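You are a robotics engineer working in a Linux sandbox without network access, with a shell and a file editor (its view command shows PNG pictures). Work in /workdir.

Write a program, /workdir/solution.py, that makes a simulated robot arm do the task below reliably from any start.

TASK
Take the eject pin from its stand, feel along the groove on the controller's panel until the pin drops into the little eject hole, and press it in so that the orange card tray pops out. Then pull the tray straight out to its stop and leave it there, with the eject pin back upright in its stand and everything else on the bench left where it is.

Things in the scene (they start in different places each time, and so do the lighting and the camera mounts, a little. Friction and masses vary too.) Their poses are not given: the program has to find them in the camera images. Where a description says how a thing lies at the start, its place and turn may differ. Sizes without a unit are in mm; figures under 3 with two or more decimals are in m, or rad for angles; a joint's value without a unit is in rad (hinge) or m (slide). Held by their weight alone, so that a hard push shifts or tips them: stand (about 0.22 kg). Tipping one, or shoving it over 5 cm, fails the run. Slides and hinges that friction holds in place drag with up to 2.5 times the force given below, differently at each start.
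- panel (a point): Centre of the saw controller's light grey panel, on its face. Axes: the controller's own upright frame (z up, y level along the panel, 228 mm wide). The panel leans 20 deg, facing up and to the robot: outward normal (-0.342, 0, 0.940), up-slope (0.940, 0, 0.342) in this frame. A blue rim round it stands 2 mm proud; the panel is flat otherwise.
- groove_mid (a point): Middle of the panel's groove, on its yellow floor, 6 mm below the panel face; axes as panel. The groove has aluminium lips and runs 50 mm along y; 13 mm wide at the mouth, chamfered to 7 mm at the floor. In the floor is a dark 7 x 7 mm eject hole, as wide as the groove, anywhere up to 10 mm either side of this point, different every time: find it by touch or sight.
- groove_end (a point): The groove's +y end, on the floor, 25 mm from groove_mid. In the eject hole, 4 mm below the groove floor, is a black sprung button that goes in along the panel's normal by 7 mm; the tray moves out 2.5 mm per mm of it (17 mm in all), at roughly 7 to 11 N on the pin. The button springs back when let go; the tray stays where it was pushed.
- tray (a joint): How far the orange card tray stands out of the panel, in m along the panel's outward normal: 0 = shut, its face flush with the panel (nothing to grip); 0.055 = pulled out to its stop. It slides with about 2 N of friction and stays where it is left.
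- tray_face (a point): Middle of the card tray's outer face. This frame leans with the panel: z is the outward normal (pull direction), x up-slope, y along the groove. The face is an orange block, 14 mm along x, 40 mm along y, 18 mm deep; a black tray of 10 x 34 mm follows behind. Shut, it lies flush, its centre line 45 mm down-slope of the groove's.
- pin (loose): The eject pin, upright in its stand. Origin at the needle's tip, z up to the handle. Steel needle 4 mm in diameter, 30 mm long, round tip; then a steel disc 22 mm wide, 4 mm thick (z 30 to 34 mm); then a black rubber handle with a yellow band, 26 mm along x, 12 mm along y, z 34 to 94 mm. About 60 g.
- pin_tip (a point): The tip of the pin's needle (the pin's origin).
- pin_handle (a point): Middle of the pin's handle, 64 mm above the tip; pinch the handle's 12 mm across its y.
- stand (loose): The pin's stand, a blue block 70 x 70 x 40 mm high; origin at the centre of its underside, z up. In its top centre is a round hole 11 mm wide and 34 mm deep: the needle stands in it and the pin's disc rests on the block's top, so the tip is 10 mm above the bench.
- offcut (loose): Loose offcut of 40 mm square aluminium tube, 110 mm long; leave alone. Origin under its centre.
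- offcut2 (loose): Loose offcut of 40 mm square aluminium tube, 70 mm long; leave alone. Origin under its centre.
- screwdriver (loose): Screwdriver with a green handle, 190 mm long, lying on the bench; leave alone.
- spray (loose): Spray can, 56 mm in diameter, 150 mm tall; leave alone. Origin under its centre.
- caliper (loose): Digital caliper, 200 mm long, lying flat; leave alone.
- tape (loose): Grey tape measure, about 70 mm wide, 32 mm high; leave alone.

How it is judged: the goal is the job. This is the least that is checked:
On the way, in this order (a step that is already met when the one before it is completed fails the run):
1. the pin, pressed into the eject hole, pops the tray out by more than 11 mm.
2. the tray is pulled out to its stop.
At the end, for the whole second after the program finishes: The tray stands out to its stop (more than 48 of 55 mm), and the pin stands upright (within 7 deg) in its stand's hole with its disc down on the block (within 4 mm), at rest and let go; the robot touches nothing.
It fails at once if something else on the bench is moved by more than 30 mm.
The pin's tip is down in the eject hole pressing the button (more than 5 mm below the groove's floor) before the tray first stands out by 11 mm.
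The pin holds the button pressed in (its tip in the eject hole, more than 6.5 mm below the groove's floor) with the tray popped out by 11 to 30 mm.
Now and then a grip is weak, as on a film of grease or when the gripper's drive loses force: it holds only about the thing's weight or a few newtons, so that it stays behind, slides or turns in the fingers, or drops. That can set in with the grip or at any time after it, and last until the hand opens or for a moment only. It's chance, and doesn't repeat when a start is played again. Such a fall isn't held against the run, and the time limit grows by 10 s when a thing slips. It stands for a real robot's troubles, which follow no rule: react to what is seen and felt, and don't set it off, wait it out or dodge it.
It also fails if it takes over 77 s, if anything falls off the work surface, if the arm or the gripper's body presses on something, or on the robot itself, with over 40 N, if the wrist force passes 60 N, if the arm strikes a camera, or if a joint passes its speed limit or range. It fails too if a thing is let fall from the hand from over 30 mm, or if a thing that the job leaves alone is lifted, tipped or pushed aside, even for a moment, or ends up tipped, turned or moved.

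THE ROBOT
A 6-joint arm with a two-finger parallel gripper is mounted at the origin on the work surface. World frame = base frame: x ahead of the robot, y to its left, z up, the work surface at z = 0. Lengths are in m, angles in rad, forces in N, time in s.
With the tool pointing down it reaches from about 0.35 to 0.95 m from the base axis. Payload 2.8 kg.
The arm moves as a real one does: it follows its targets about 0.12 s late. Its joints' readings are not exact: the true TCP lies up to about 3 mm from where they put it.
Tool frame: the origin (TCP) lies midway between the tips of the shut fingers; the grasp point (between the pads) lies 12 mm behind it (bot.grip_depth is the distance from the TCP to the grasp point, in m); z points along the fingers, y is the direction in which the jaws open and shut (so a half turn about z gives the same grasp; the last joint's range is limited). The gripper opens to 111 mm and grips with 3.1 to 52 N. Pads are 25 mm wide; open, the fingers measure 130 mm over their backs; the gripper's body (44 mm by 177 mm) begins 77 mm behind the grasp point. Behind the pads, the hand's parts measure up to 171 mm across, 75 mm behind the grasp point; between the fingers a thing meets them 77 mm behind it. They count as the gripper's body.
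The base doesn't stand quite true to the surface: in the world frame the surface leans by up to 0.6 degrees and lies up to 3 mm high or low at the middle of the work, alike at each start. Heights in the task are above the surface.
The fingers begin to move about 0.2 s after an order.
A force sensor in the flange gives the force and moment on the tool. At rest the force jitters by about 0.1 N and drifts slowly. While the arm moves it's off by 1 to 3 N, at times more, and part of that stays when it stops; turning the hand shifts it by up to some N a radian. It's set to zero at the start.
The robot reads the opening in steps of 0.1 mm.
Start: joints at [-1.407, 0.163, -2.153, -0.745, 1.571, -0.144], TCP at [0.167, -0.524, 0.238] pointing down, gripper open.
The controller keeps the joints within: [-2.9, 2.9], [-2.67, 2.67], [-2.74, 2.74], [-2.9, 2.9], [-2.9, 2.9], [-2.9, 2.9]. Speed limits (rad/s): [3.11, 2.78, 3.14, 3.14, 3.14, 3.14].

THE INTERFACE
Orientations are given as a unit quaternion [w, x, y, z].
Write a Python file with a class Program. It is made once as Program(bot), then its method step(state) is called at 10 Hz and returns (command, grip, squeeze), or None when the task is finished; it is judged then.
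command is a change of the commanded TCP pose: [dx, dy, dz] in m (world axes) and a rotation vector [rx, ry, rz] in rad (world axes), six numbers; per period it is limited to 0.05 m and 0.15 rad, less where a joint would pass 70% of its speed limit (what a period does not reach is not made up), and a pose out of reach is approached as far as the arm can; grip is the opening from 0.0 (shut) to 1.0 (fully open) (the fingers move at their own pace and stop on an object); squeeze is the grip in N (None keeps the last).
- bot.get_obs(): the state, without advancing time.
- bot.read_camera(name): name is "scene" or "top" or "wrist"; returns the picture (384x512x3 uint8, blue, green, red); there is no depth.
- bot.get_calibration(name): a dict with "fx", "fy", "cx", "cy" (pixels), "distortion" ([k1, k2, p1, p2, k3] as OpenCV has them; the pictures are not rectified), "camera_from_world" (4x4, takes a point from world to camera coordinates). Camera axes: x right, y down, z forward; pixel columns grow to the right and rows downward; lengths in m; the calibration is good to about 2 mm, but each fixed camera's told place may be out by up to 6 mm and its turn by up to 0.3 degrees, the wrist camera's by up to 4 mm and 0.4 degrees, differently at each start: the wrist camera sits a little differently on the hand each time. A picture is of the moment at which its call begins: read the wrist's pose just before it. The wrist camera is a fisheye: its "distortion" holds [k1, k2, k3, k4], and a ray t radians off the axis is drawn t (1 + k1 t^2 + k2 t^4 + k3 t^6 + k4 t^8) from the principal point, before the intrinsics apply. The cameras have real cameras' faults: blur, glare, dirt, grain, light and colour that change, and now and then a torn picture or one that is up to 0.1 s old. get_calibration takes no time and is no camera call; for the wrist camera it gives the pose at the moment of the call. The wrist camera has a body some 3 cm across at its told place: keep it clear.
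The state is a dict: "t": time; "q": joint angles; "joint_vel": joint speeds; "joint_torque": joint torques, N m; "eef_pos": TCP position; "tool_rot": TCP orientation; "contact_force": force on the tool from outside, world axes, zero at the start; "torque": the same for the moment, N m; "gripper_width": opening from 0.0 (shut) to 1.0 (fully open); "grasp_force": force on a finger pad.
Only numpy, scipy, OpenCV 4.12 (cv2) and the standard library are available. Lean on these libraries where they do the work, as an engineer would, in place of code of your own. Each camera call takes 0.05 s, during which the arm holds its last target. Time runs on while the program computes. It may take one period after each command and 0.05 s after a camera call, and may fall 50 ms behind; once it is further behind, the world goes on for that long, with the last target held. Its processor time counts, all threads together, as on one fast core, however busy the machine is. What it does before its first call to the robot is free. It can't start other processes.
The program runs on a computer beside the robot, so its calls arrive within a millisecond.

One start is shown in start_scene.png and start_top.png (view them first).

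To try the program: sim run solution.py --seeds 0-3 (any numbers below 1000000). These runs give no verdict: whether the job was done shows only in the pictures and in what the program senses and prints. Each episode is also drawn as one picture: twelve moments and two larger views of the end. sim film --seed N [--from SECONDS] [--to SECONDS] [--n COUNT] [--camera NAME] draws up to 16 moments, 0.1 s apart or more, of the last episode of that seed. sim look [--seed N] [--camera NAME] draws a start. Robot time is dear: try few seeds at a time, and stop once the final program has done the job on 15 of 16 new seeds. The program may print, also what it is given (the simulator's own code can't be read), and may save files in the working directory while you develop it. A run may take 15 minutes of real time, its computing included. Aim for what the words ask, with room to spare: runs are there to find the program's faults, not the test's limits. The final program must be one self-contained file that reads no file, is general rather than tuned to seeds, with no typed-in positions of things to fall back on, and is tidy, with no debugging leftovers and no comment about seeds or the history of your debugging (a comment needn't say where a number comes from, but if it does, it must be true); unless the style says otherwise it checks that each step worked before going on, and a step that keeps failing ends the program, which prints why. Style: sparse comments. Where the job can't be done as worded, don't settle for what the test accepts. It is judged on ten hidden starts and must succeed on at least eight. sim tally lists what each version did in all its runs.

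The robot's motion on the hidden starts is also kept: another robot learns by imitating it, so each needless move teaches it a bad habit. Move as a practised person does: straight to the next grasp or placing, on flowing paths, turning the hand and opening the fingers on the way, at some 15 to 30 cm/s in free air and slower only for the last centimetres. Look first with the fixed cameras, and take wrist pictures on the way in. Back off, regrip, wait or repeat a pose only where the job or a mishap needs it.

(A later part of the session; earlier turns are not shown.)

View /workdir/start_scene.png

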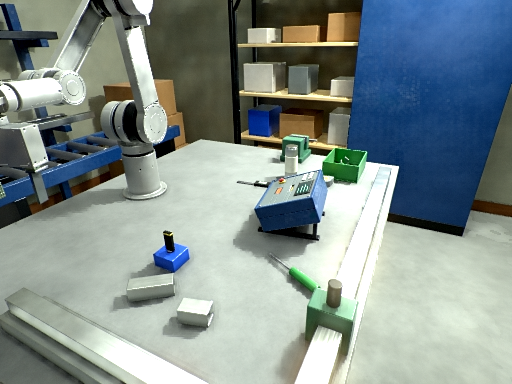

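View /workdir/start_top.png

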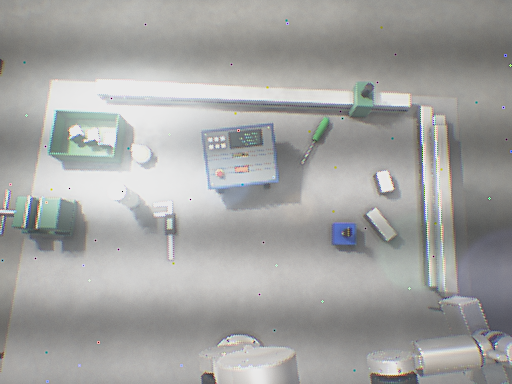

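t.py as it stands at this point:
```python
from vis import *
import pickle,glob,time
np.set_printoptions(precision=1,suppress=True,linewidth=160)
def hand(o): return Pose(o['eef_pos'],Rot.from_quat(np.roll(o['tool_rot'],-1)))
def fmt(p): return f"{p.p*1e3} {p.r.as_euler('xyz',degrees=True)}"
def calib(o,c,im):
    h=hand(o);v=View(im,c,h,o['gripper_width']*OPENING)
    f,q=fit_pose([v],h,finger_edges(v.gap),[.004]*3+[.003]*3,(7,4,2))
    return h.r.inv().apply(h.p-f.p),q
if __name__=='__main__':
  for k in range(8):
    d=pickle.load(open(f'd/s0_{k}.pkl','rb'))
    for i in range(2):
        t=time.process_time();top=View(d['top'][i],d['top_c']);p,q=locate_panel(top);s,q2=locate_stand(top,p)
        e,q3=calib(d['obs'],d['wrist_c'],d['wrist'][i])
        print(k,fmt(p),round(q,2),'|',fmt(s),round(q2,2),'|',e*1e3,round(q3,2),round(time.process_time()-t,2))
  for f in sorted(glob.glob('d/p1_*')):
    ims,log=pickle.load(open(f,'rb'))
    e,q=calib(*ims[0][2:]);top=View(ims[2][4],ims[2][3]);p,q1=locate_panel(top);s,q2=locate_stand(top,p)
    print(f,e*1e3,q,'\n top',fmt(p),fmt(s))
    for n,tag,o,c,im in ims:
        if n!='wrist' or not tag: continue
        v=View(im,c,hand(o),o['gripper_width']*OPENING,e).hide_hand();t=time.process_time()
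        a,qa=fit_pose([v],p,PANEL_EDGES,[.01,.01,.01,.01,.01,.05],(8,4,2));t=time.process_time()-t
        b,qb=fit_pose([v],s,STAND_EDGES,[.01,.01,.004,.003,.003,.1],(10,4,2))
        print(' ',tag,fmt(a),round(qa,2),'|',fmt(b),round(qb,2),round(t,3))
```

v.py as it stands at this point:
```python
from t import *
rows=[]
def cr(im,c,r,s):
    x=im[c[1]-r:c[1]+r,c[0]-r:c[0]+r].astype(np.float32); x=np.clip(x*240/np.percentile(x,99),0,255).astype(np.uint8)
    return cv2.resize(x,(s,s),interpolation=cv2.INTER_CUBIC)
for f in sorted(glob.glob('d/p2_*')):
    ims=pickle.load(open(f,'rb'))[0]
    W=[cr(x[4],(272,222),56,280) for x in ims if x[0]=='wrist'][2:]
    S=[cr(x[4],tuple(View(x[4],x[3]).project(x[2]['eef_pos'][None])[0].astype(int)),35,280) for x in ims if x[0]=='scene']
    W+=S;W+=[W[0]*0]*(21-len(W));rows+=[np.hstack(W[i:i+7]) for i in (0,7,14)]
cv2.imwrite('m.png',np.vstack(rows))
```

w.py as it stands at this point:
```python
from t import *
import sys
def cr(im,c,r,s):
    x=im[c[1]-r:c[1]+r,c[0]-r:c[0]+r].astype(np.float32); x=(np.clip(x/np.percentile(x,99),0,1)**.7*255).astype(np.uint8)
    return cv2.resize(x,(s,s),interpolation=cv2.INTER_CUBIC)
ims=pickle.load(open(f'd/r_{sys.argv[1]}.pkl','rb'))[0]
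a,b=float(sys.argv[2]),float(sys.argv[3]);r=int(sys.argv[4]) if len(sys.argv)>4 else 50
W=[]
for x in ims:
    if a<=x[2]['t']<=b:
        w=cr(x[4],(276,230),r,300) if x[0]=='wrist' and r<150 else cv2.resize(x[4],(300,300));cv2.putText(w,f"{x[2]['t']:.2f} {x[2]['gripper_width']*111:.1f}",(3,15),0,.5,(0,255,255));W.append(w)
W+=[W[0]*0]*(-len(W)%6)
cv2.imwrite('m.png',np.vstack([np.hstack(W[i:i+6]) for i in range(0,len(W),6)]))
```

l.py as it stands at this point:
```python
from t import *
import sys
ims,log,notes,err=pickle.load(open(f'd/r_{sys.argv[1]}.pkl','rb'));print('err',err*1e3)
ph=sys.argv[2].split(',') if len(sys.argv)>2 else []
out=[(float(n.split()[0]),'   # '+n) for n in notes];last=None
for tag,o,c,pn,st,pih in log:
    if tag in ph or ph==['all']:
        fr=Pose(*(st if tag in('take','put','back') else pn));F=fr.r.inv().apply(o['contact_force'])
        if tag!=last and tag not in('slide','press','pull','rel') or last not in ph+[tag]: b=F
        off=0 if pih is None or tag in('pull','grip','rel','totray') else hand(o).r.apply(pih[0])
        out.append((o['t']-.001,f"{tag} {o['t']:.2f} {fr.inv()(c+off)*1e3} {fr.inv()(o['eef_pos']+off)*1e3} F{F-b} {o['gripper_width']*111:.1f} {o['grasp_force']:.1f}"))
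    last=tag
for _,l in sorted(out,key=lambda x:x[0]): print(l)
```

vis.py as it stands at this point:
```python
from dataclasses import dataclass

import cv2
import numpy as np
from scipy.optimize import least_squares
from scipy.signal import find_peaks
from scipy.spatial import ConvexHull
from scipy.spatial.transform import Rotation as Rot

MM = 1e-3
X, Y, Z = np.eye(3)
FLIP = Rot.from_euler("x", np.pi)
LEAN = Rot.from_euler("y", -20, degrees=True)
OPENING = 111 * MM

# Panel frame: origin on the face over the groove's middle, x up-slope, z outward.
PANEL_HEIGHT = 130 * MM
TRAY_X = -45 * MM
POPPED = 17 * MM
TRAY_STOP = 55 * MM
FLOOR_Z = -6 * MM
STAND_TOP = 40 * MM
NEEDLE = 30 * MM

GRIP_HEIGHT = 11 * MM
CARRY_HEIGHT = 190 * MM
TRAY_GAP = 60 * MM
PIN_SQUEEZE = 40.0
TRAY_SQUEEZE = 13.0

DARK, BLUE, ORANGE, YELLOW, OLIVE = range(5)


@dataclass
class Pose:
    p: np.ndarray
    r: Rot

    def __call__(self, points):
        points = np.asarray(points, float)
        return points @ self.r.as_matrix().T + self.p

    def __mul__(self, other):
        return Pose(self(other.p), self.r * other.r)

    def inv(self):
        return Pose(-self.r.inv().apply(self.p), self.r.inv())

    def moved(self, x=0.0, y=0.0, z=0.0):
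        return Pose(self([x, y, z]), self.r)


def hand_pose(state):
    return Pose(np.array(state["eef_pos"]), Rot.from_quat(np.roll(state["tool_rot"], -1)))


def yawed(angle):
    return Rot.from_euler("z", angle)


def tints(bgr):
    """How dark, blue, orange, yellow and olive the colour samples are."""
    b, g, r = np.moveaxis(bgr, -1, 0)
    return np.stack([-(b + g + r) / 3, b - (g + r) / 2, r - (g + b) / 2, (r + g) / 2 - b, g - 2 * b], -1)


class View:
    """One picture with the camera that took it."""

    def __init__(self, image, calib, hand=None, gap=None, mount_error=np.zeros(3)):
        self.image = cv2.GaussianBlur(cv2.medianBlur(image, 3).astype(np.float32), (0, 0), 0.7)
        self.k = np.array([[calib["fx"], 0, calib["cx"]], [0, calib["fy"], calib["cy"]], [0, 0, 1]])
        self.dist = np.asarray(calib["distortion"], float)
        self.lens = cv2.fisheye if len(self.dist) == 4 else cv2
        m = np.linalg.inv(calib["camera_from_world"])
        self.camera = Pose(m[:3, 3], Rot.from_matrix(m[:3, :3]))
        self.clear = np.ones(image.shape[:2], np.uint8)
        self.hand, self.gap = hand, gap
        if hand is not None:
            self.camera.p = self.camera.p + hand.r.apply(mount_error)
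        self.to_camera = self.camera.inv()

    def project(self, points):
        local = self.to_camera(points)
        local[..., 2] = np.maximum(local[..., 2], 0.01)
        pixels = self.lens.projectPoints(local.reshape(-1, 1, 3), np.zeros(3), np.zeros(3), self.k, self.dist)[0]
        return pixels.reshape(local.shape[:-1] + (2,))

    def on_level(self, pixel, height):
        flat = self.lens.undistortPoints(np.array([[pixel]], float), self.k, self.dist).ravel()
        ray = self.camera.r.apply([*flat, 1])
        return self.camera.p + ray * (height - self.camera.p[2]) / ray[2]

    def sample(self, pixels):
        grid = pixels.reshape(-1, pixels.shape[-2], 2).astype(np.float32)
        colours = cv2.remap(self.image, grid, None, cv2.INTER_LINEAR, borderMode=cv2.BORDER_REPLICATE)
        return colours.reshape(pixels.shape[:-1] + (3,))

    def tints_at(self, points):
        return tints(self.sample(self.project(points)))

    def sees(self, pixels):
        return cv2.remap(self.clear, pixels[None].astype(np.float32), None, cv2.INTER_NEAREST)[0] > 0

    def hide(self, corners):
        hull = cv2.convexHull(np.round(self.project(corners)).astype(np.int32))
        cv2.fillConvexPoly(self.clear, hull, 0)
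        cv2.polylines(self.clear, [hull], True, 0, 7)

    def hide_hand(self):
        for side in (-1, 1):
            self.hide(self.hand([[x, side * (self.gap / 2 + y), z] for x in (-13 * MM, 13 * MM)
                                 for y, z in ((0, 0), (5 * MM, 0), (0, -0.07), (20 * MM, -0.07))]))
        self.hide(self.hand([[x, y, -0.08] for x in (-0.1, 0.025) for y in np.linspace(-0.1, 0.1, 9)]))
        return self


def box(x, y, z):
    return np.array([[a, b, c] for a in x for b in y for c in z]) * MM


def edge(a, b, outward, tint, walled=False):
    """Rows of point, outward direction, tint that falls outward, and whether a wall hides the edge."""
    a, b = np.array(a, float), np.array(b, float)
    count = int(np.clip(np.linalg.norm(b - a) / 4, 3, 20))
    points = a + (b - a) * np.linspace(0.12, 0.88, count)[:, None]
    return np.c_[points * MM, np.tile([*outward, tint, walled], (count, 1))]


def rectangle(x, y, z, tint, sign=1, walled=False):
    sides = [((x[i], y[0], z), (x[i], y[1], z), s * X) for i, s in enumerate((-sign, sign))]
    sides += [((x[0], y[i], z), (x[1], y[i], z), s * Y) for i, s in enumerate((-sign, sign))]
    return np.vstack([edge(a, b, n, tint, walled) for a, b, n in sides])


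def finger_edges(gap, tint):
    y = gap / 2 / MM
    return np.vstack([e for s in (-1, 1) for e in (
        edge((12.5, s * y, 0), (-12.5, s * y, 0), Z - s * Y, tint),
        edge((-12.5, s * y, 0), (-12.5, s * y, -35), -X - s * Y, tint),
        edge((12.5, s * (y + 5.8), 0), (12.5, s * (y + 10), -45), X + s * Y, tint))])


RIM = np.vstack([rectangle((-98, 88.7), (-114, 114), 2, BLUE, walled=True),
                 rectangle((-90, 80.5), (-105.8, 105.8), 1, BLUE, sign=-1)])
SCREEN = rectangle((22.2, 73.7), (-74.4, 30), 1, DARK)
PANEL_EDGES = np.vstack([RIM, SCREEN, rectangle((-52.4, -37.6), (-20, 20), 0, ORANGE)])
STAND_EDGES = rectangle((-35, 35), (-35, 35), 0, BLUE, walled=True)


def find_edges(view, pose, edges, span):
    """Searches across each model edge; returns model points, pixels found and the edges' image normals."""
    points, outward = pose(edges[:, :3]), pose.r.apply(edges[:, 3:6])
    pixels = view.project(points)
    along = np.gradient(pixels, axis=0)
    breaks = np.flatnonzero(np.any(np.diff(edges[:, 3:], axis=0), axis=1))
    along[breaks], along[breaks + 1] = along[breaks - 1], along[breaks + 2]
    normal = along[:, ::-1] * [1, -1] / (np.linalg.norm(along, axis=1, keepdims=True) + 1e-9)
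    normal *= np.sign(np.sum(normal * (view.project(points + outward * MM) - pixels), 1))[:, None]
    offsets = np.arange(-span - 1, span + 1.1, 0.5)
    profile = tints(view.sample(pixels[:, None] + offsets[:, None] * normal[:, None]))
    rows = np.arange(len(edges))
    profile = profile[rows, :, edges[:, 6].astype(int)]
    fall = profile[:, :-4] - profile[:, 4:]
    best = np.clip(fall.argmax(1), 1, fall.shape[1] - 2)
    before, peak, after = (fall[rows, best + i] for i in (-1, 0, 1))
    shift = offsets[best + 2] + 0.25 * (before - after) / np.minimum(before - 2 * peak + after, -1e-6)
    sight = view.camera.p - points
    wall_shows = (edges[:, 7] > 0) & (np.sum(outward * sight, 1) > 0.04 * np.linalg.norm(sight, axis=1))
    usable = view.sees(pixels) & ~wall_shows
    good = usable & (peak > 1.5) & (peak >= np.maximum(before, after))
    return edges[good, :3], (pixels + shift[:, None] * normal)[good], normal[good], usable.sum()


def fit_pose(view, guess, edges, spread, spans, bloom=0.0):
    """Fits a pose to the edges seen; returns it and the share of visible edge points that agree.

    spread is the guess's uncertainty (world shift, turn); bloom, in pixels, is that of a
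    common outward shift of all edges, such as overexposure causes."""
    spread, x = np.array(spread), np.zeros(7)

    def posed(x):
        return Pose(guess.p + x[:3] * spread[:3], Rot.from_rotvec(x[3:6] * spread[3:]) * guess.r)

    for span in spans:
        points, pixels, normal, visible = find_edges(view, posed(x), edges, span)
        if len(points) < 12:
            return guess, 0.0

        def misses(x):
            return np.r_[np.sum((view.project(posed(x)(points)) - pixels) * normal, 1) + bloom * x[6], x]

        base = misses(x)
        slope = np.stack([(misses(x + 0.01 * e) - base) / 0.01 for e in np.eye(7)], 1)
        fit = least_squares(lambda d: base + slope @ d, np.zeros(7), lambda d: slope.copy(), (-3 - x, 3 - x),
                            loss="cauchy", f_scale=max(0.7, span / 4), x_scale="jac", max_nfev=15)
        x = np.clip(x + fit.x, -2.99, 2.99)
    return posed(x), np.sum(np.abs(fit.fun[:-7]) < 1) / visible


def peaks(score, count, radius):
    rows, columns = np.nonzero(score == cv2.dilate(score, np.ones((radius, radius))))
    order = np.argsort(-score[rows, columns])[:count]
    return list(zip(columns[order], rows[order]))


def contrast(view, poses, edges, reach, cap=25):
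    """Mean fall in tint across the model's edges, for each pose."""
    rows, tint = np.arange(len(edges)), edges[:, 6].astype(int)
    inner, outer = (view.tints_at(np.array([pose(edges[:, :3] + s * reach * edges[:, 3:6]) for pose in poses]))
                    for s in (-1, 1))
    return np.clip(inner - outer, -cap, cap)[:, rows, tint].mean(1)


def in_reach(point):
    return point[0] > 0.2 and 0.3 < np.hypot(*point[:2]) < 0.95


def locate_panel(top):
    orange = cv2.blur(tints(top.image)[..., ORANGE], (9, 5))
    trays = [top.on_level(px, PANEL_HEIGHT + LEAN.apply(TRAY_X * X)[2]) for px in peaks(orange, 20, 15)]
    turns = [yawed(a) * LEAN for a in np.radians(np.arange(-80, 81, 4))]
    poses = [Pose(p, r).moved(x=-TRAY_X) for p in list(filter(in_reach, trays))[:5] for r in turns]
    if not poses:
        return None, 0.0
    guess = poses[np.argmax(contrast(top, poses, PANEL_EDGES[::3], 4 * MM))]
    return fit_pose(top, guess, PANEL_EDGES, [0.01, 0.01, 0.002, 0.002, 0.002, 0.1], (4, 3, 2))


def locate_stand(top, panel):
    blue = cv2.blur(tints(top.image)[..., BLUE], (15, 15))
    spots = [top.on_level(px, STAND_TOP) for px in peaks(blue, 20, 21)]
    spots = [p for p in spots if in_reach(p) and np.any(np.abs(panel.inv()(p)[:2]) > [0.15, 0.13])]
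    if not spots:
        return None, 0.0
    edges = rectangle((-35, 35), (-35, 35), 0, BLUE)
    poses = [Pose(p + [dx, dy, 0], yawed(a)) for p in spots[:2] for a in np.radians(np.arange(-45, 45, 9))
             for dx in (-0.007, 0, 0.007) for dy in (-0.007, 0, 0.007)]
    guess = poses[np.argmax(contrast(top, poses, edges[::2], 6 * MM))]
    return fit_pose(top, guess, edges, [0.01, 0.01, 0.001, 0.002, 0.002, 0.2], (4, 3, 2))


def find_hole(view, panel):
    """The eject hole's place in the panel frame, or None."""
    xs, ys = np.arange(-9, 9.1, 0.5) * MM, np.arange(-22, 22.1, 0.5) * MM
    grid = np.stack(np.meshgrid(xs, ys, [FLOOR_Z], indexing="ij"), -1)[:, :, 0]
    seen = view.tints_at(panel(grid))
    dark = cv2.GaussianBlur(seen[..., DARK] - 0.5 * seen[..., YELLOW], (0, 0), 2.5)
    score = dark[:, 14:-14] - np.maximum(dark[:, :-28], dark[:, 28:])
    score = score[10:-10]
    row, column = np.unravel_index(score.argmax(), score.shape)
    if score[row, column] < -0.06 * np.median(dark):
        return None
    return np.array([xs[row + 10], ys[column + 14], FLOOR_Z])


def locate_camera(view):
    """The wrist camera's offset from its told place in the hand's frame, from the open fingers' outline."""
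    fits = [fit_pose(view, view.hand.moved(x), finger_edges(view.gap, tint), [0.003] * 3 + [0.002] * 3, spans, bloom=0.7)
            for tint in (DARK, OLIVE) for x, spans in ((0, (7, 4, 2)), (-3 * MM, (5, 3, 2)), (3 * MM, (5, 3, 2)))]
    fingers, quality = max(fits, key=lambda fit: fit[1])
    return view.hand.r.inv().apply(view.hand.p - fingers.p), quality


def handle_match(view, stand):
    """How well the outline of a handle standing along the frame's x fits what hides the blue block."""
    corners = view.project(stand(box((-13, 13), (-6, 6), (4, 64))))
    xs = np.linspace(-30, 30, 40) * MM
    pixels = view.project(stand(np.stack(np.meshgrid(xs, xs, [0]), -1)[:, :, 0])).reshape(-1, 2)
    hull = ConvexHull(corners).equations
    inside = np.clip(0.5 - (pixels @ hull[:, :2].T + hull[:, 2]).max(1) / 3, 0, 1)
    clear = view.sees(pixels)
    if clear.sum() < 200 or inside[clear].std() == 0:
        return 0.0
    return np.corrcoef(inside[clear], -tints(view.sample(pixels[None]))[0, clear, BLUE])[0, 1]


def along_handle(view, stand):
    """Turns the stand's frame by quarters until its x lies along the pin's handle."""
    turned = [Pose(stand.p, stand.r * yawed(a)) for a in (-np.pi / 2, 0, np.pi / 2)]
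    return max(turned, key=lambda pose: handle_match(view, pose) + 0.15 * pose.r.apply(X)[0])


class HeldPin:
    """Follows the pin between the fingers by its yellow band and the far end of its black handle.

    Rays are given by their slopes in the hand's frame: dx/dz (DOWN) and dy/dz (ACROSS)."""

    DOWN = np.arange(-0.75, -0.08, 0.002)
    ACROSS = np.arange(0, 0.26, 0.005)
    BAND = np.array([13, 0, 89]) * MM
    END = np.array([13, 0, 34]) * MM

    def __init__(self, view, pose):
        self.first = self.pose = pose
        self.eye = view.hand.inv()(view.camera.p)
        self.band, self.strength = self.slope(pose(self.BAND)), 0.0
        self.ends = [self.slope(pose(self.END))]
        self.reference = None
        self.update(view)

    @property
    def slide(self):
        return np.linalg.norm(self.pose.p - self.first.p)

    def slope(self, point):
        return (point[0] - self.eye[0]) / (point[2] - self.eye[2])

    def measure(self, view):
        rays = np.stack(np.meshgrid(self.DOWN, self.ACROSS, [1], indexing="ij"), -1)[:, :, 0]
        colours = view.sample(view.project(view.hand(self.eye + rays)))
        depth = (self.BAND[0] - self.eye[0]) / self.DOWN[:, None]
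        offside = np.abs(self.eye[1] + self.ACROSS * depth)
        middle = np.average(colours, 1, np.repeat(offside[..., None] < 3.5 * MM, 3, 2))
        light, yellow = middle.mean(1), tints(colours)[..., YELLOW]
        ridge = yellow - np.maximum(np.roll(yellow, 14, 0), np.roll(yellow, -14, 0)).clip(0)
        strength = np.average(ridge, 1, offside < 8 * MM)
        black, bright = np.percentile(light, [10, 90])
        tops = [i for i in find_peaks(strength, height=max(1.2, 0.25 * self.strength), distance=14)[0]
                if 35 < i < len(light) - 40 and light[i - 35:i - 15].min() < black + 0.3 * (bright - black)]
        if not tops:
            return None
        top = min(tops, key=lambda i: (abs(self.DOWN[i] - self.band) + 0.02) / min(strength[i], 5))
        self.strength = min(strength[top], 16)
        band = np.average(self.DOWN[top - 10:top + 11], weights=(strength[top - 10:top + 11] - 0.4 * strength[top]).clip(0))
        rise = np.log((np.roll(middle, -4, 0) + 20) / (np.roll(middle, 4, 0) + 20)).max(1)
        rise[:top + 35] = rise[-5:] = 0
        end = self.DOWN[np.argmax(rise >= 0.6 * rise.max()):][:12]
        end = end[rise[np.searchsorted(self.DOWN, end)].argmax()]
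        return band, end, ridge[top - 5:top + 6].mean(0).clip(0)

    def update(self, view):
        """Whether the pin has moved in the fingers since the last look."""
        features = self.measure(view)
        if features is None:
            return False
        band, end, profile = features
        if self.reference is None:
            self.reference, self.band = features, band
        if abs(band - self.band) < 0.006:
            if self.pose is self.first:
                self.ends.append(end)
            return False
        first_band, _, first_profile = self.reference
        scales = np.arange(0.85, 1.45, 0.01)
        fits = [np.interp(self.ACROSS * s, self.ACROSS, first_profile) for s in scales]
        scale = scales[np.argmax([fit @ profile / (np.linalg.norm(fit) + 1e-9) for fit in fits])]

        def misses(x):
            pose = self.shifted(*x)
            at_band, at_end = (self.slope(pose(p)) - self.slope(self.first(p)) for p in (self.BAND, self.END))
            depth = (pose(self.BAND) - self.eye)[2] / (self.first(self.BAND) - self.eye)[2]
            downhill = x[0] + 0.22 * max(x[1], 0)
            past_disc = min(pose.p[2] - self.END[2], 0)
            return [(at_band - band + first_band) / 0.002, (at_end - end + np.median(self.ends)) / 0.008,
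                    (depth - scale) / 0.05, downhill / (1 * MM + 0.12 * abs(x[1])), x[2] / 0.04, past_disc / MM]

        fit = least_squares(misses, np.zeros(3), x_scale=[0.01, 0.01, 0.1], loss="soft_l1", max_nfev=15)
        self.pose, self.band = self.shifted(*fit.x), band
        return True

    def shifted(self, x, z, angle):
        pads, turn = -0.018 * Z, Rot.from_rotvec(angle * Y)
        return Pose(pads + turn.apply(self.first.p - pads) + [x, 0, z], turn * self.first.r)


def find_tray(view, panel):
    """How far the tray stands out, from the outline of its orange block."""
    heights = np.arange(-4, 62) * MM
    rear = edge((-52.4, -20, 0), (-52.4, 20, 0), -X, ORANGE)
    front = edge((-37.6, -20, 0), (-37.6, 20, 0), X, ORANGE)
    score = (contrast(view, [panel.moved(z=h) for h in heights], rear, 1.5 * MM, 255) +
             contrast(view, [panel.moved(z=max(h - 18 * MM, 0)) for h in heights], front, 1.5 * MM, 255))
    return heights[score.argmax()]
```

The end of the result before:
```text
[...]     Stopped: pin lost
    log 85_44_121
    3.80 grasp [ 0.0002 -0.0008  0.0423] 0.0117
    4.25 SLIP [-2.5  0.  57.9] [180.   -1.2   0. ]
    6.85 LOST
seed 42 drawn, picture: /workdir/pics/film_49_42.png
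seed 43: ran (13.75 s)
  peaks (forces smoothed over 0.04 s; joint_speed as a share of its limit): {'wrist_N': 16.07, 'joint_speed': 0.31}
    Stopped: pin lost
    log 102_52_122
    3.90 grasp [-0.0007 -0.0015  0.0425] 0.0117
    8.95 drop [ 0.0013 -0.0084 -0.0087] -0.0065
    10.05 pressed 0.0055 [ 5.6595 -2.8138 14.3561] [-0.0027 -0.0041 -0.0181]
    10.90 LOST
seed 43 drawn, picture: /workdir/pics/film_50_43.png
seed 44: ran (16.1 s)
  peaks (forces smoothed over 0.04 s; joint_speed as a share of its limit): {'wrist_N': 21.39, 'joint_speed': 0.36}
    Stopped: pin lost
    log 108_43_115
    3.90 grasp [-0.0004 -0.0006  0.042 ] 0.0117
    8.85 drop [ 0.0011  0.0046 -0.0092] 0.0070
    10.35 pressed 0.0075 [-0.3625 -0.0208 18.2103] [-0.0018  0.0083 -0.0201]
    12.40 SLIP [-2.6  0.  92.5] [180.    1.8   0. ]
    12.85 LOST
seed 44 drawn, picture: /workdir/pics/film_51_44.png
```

```bash
cd /workdir; cat > v.py <<'E'
from t import *
import sys
rows=[]
for k in sys.argv[1:]:
    ims=pickle.load(open(f'd/r_{k}.pkl','rb'))[0]
    rows.append(np.hstack([x[4] for x in ims if x[1]=='recover'][:3]))
cv2.imwrite('m2.png',np.vstack(rows))
E
python3 v.py 97_52_126 93_35_139 85_44_121 102_52_122 108_43_115; python3 w.py 85_44_121 3.7 7;  python3 l.py 102_52_122 slide,press | grep -v '#'; python3 l.py 85_44_121 carry | head -24
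```

View /workdir/m2.png

View /workdir/m.png

```text
err [-3.5  0.6  1.1]
slide 7.85 [ -0.6 -14.  -10.3] [  0.  -14.9  -8.4] F[0. 0. 0.] 11.7 40.0
slide 7.95 [ -0.5 -13.1 -10.3] [  0.5 -14.9  -8.7] F[-0.9 -0.2  4.2] 11.7 40.0
slide 8.05 [ -0.5 -12.3 -10.1] [  0.7 -14.7  -8.6] F[-0.5 -1.7  3.1] 11.7 40.0
slide 8.15 [ -0.5 -11.4 -10. ] [  1.  -14.2  -8.6] F[-0.2 -2.3  1.4] 11.7 40.0
slide 8.25 [ -0.5 -10.5  -9.9] [  1.1 -13.7  -8.6] F[-1.  -2.5  2.1] 11.7 40.0
slide 8.35 [-0.6 -9.6 -9.9] [  1.3 -13.2  -8.6] F[-2.8 -2.5  2.3] 11.7 40.0
slide 8.45 [-0.7 -8.8 -9.8] [  1.4 -12.6  -8.6] F[-4.2 -2.8  2.2] 11.7 40.0
slide 8.55 [-0.9 -7.9 -9.7] [  1.6 -12.1  -8.6] F[-6.  -2.9  2.3] 11.7 40.0
slide 8.65 [-1.2 -7.  -9.7] [  1.8 -11.6  -8.5] F[-7.9 -2.4  2. ] 11.7 40.0
slide 8.75 [-1.6 -6.1 -9.6] [  1.9 -11.1  -8.5] F[-9.2 -2.9  0.7] 11.7 40.0
slide 8.85 [-2.1 -5.2 -9.6] [ 1.5 -9.8 -8.7] F[-3.8 -1.  -5.4] 11.7 40.0
slide 8.95 [-2.2 -4.3 -9.8] [ 1.3 -8.4 -8.7] F[-2.3 -0.9 -7.9] 11.7 40.0
press 9.05 [ -2.2  -3.9 -10.6] [ 0.9 -7.  -8.6] F[ 1.8 -0.1 -8.8] 11.7 40.0
press 9.15 [ -2.1  -3.8 -11.7] [ 0.7 -5.7 -8.6] F[ 1.8  0.4 -8.3] 11.7 40.0
press 9.25 [ -2.2  -3.8 -12.8] [-0.1 -5.  -9.8] F[ 2.1  0.2 -7.6] 11.7 40.0
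press 9.35 [ -2.3  -3.7 -13.9] [ -1.1  -4.6 -11.6] F[ 1.3 -0.2 -8.2] 11.7 40.0
press 9.45 [ -2.2  -3.7 -15. ] [ -1.2  -4.6 -12.5] F[0.5 0.8 2.6] 11.7 40.0
press 9.55 [ -2.2  -3.7 -16.1] [ -1.2  -4.6 -13.2] F[1.3 0.7 3.4] 11.7 40.0
press 9.65 [ -2.2  -3.7 -17.2] [ -1.4  -4.5 -14.1] F[ 3.  -0.3  4. ] 11.7 40.0
press 9.75 [ -2.2  -3.7 -18.3] [ -1.8  -4.3 -15.2] F[ 3.8 -0.4  4.7] 11.7 40.0
press 9.85 [ -2.2  -3.7 -19.4] [ -2.2  -4.2 -16.4] F[ 3.8 -1.9  4. ] 11.7 40.0
press 9.95 [ -2.2  -3.7 -20. ] [ -2.6  -4.2 -17.4] F[ 5.8 -1.6  5.7] 11.7 40.0
err [-0.4  2.   0.4]
   # 0.00 fingers 1.0000
   # 1.90 stand [ 426.4 -220.8   46.6] [-0.   0.  21.5] 1.0000
   # 2.15 stand [ 426.8 -220.    46.1] [-0.  -0.  21.5] 1.0000
   # 2.40 stand [ 426.9 -219.7   45.7] [-0.  -0.  21.3] 0.9412
   # 2.65 stand [ 427.3 -219.6   44.7] [-0.  -0.  21.7] 0.9318
   # 3.30 match [0.9199 0.588  0.9045 0.6932 0.9055 0.7391 0.9063 0.8019]
carry 3.80 [-229.5 -184.   -51.9] [-229.1 -184.7  -50.7] F[0. 0. 0.] 11.7 40.0
   # 3.80 grasp [ 0.0002 -0.0008  0.0423] 0.0117
carry 3.95 [-228.3 -184.   -48.5] [-229.1 -184.7  -50.7] F[0.  0.4 0.1] 11.8 22.5
carry 4.05 [-224.9 -183.9  -38.8] [-229.3 -183.8  -50. ] F[-0.6 -0.1 -1.2] 12.0 4.2
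carry 4.15 [-219.2 -183.7  -22.4] [-228.1 -182.5  -43. ] F[-1.5 -0.8 -2.7] 12.0 4.0
carry 4.25 [-218.9 -184.2  -14. ] [-231.  -182.6  -41.6] F[-0.3  0.4 -2.1] 11.7 40.0
   # 4.25 SLIP [-2.5  0.  57.9] [180.   -1.2   0. ]
carry 4.40 [-210.3 -184.2   15.8] [-220.1 -182.2  -12.7] F[-0.  -0.5 -2.6] 11.7 40.0
carry 4.50 [-198.8 -181.2   44.8] [-215.7 -177.8    6.6] F[-1.7 -0.  -2.2] 11.7 40.0
carry 4.60 [-183.7 -175.8   69.7] [-202.6 -176.9   35.5] F[-0.5  0.  -1.9] 11.7 40.0
carry 4.70 [-165.4 -166.5   88.7] [-185.5 -174.9   64.1] F[-0.6 -0.7 -1.3] 11.7 40.0
carry 4.80 [-144.8 -152.5  100.4] [-166.6 -166.6   85.3] F[ 0.1 -0.5 -0.5] 11.7 40.0
carry 4.95 [-123.1 -135.3  104.5] [-142.3 -150.5  100.5] F[-1.4  0.1 -1. ] 11.7 40.0
carry 5.05 [-102.7 -116.1  102.8] [-128.4 -134.5  100.7] F[-1.1  0.1 -1.8] 11.7 40.0
carry 5.15 [-81.5 -97.   97. ] [-104.8 -117.5  102.8] F[ 0.6 -0.3 -1.7] 11.7 40.0
carry 5.25 [-60.6 -78.4  91.1] [ -80.  -100.   101.1] F[ 0.9 -0.1 -0.9] 11.7 40.0
carry 5.35 [-43.2 -66.8  86.2] [-59.8 -87.3  95.6] F[ 0.8 -0.2 -1.2] 11.7 40.0
```

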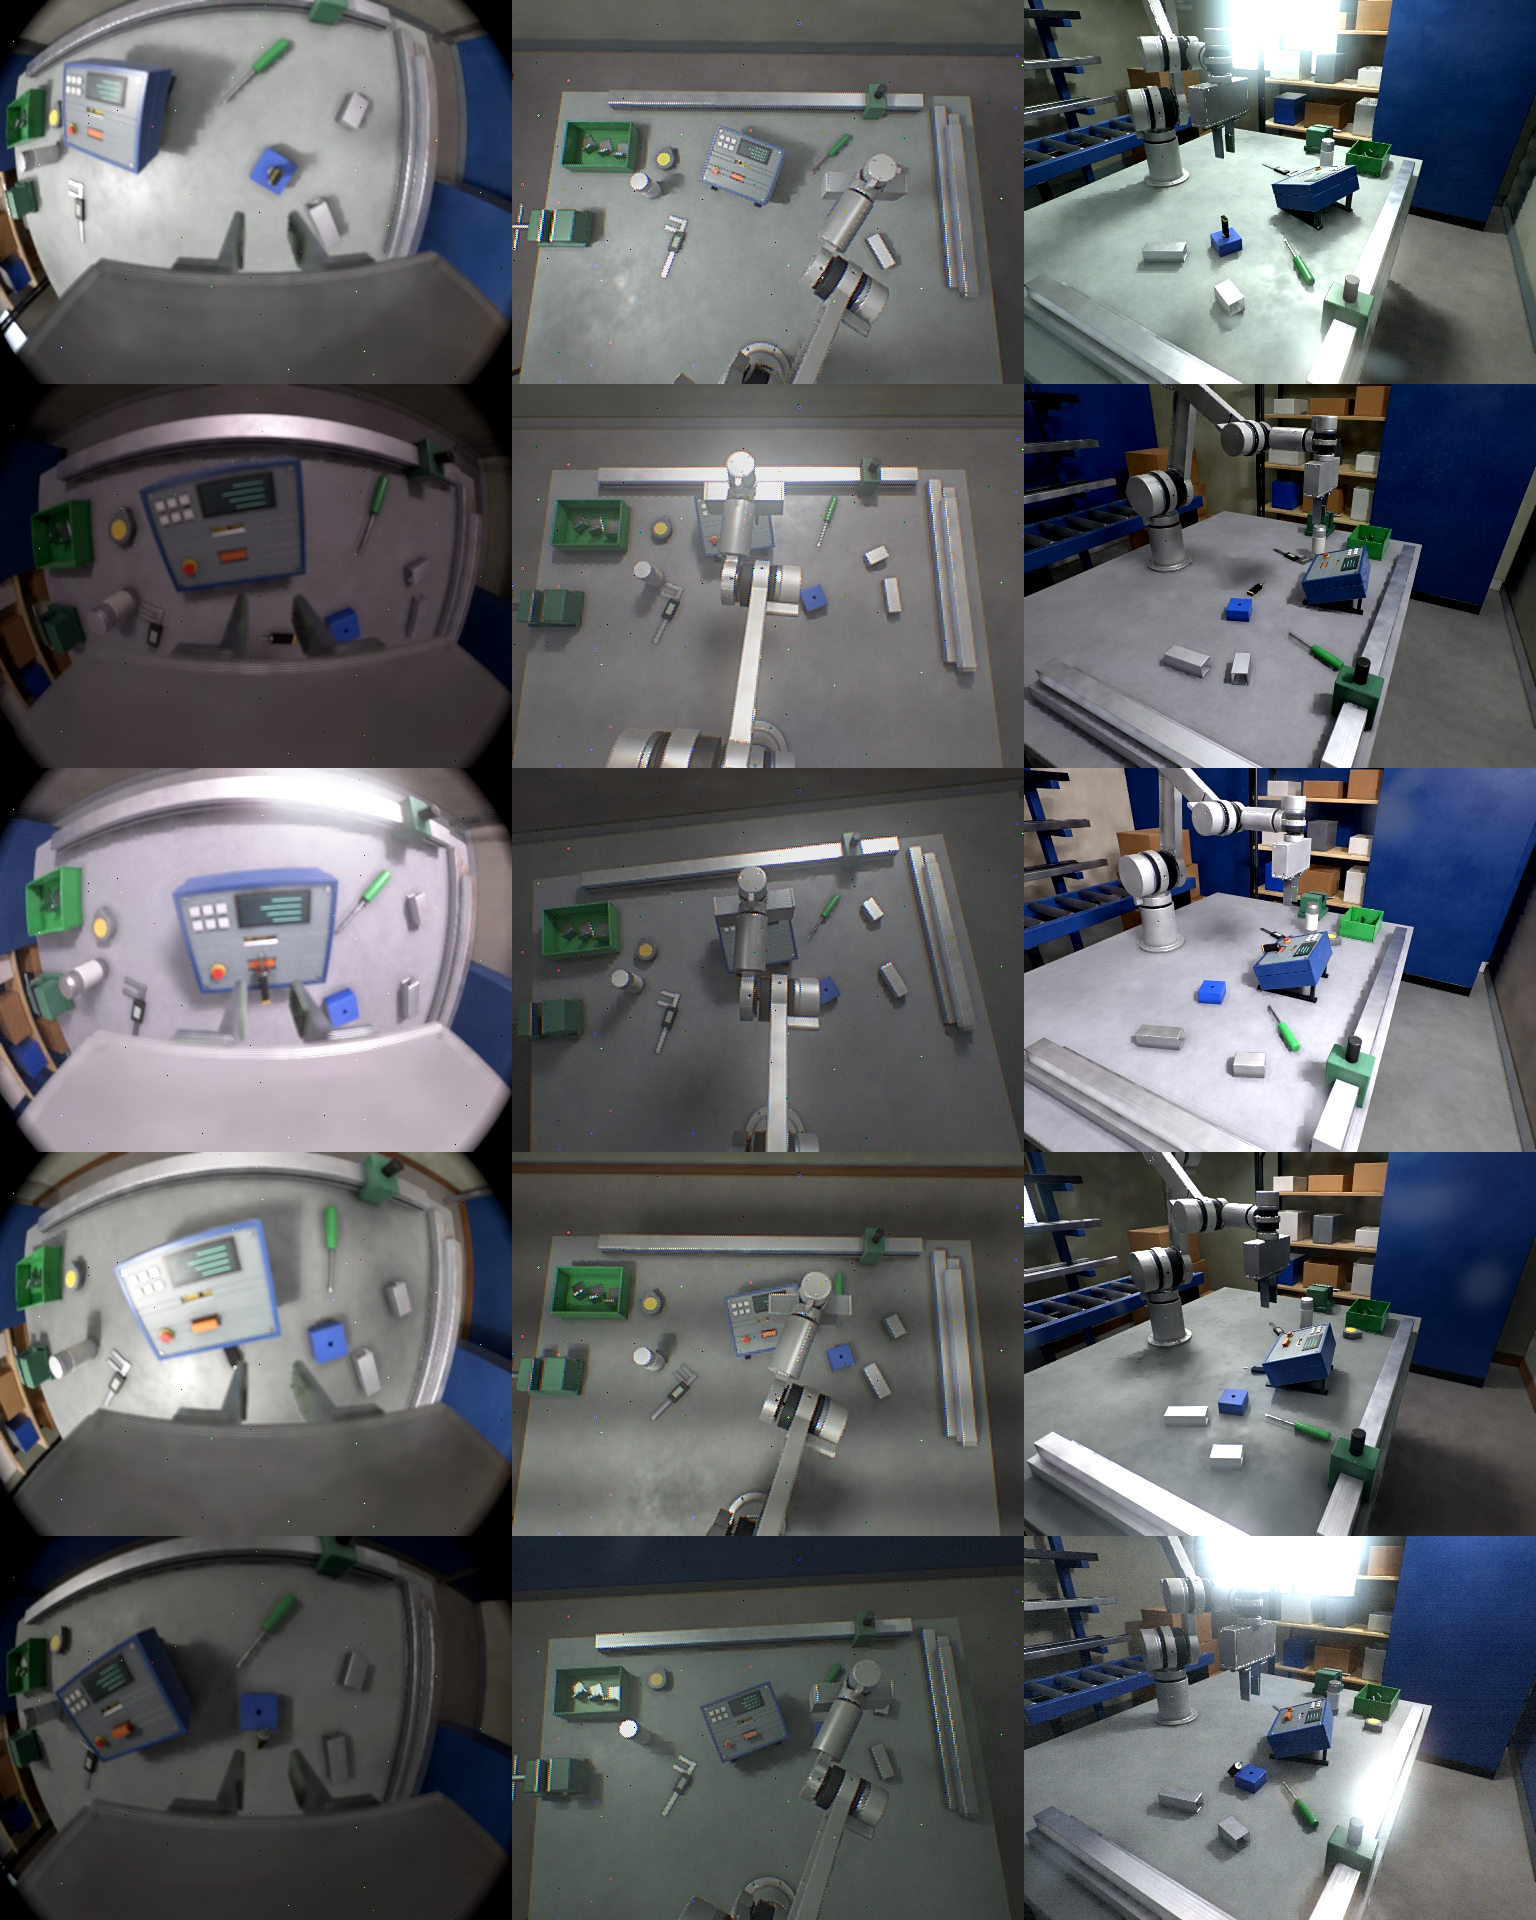

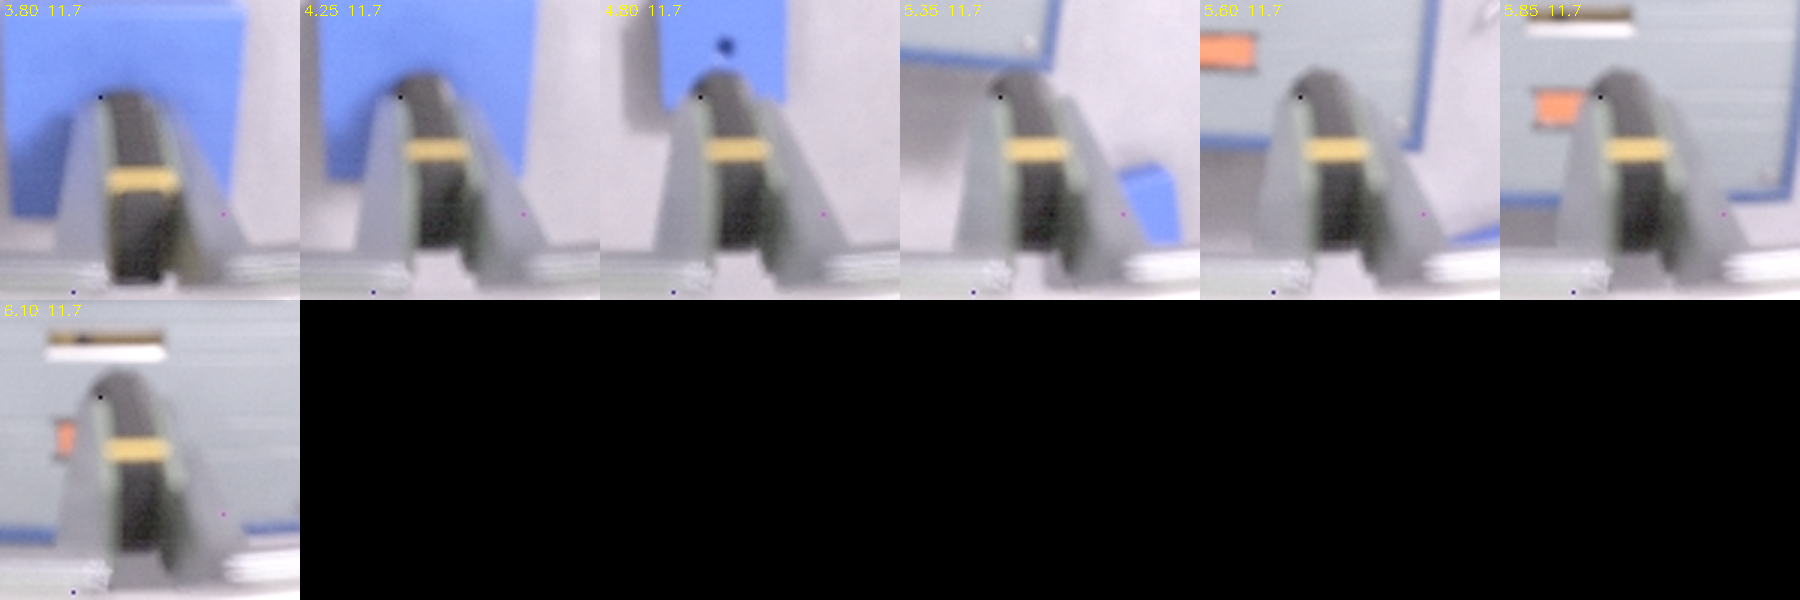

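```bash
cd /workdir; python3 - <<'E'
s=open('vis.py').read()
s+='''

def find_lying_pin(view, surface, reach):
    """Searches a square of the surface for a black handle with a yellow band, lying on either face.

    Returns the score, the pose of the handle's middle (x toward the tip) and its width from above."""
    step = 2.5 * MM
    span = np.arange(-reach, reach, step)
    grid = np.stack(np.meshgrid(span, span, [10 * MM]), -1)[:, :, 0]
    pixels = view.project(surface(grid))
    seen = tints(view.sample(pixels))
    light, yellow = np.log(8 - seen[..., DARK]), seen[..., YELLOW] / (20 - seen[..., DARK])
    clear = view.sees(pixels.reshape(-1, 2)).reshape(light.shape)
    kx, ky = np.meshgrid(*[np.arange(-19, 20) * step / MM] * 2)
    best = (0.0, surface, 0.0)
    for angle in np.radians(np.arange(0, 360, 12)):
        u, v = kx * np.cos(angle) + ky * np.sin(angle), ky * np.cos(angle) - kx * np.sin(angle)

        def mean(image, u0, u1, v0, v1):
            kernel = ((u0 <= u) & (u <= u1) & (v0 <= v) & (v <= v1)).astype(np.float32)
            return cv2.filter2D(image, -1, kernel / kernel.sum())

        for half, height, tilt in ((13, 8.5, 4.8), (6, 13, 0)):
            flanks = [mean(light, -24, 24, half + 1, half + 7), mean(light, -24, 24, -half - 7, -half - 1),
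                      mean(light, -42, -34, -half, half)]
            darker = np.min(flanks, 0) - mean(light, -18, 26, 1 - half, half - 1)
            band = mean(yellow, -28, -22, -half, half) - np.maximum(mean(yellow, -14, 10, -half, half),
                                                                    mean(yellow, -44, -36, -half, half))
            score = darker.clip(0) * np.sqrt(band.clip(0)) * clear
            at = np.unravel_index(score.argmax(), score.shape)
            if score[at] > best[0]:
                turn = yawed(angle) * Rot.from_euler("y", -tilt, degrees=True)
                best = score[at], surface * Pose(np.r_[grid[at][:2], height * MM], turn), 2 * half * MM
    return best
'''
open('vis.py','w').write(s)
E
cat > t8.py <<'E'
from t import *
import sys
rows=[]
for k in sys.argv[1:]:
    ims,log,notes,err=pickle.load(open(f'd/r_{k}.pkl','rb'));pn=Pose(*log[-1][3])
    x=[x for x in ims if x[1]=='recover' and x[0]=='wrist'][0];v=View(x[4],x[3],hand(x[2]),x[2]['gripper_width']*OPENING,err).hide_hand()
    im=cv2.resize(x[4],None,fx=2,fy=2);im=cv2.convertScaleAbs(im,alpha=230/np.percentile(im,99))
    for S,r,col in ((Pose(np.r_[v.hand.p[:2],0.002],yawed(0)),.26,(0,0,255)),(pn,.13,(0,255,0))):
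        t=time.process_time();sc,p,w=find_lying_pin(v,S,r);print(k,round(sc,3),fmt(p),w,round(time.process_time()-t,2))
        cv2.polylines(im,[(v.project(p([[-.03,w/2,0],[.03,w/2,0],[.064,0,0],[.03,-w/2,0],[-.03,-w/2,0]]))*2).astype(np.int32)],True,col)
    rows.append(im[100:640,200:800])
rows+=[rows[0]*0]*(-len(rows)%3)
cv2.imwrite('m.png',np.vstack([np.hstack(rows[i:i+3]) for i in range(0,len(rows),3)]))
E
python3 t8.py 97_52_126 93_35_139 85_44_121 102_52_122 108_43_115
```

View /workdir/m.png

```text
Traceback (most recent call last):
  File "/workdir/t8.py", line 9, in <module>
    t=time.process_time();sc,p,w=find_lying_pin(v,S,r);print(k,round(sc,3),fmt(p),w,round(time.process_time()-t,2))
                                 ~~~~~~~~~~~~~~^^^^^^^
  File "/workdir/vis.py", line 387, in find_lying_pin
    clear = view.sees(pixels.reshape(-1, 2)).reshape(light.shape)
            ~~~~~~~~~^^^^^^^^^^^^^^^^^^^^^^^
  File "/workdir/vis.py", line 103, in sees
    return cv2.remap(self.clear, pixels[None].astype(np.float32), None, cv2.INTER_NEAREST)[0] > 0
           ~~~~~~~~~^^^^^^^^^^^^^^^^^^^^^^^^^^^^^^^^^^^^^^^^^^^^^^^^^^^^^^^^^^^^^^^^^^^^^^
cv2.error: OpenCV(4.12.0) /io/opencv/modules/imgproc/src/imgwarp.cpp:1713: error: (-215:Assertion failed) dst.cols < SHRT_MAX && dst.rows < SHRT_MAX && src.cols < SHRT_MAX && src.rows < SHRT_MAX in function 'remap'
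```

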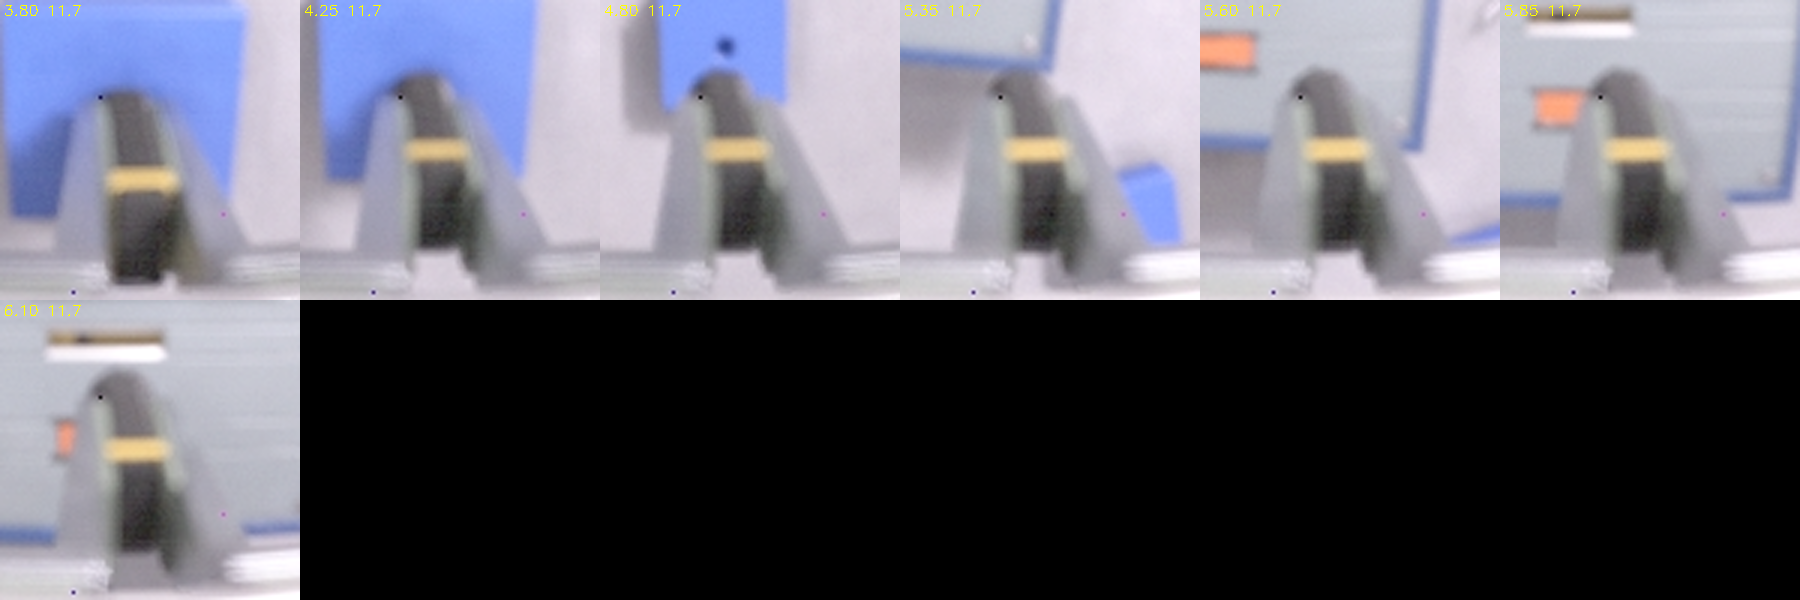

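```bash
cd /workdir; python3 - <<'E'
s=open('vis.py').read()
s=s.replace("""        return cv2.remap(self.clear, pixels[None].astype(np.float32), None, cv2.INTER_NEAREST)[0] > 0""","""        grid = pixels.reshape(-1, pixels.shape[-2], 2).astype(np.float32)
        return cv2.remap(self.clear, grid, None, cv2.INTER_NEAREST).reshape(pixels.shape[:-1]) > 0""").replace("view.sees(pixels.reshape(-1, 2)).reshape(light.shape)","view.sees(pixels)")
open('vis.py','w').write(s)
E
python3 t8.py 97_52_126 93_35_139 85_44_121 102_52_122 108_43_115
```

View /workdir/m.png

```text
97_52_126 0.183 [ 501.8 -283.    10.5] [  0.   -4.8 -60. ] 0.026000000000000002 0.89
97_52_126 0.066 [539.5 -18.  113.3] [ 17.8 -14.4 -83.6] 0.026000000000000002 0.39
93_35_139 0.067 [784.9   8.   10.5] [   0.    -4.8 -168. ] 0.026000000000000002 0.84
93_35_139 0.09 [804.2 -23.  174.2] [-17.4 -13.6  71.3] 0.026000000000000002 0.43
85_44_121 0.214 [469.7 -30.8  15. ] [ 0.  0. 12.] 0.012 0.83
85_44_121 0.265 [546.8 -16.2 119.8] [   0.5   14.6 -175.1] 0.026000000000000002 0.35
102_52_122 0.098 [564.6 -14.4  15. ] [  0.   0. -72.] 0.012 0.74
102_52_122 0.105 [582.5 -47.5 133.1] [ 19.5  -2.6 -72.6] 0.012 0.36
108_43_115 0.133 [ 471.3 -238.6   15. ] [  0.   0. -60.] 0.012 0.79
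108_43_115 0.13 [522.9  -0.7 120. ] [   8.4   12.9 -137.1] 0.026000000000000002 0.36
```

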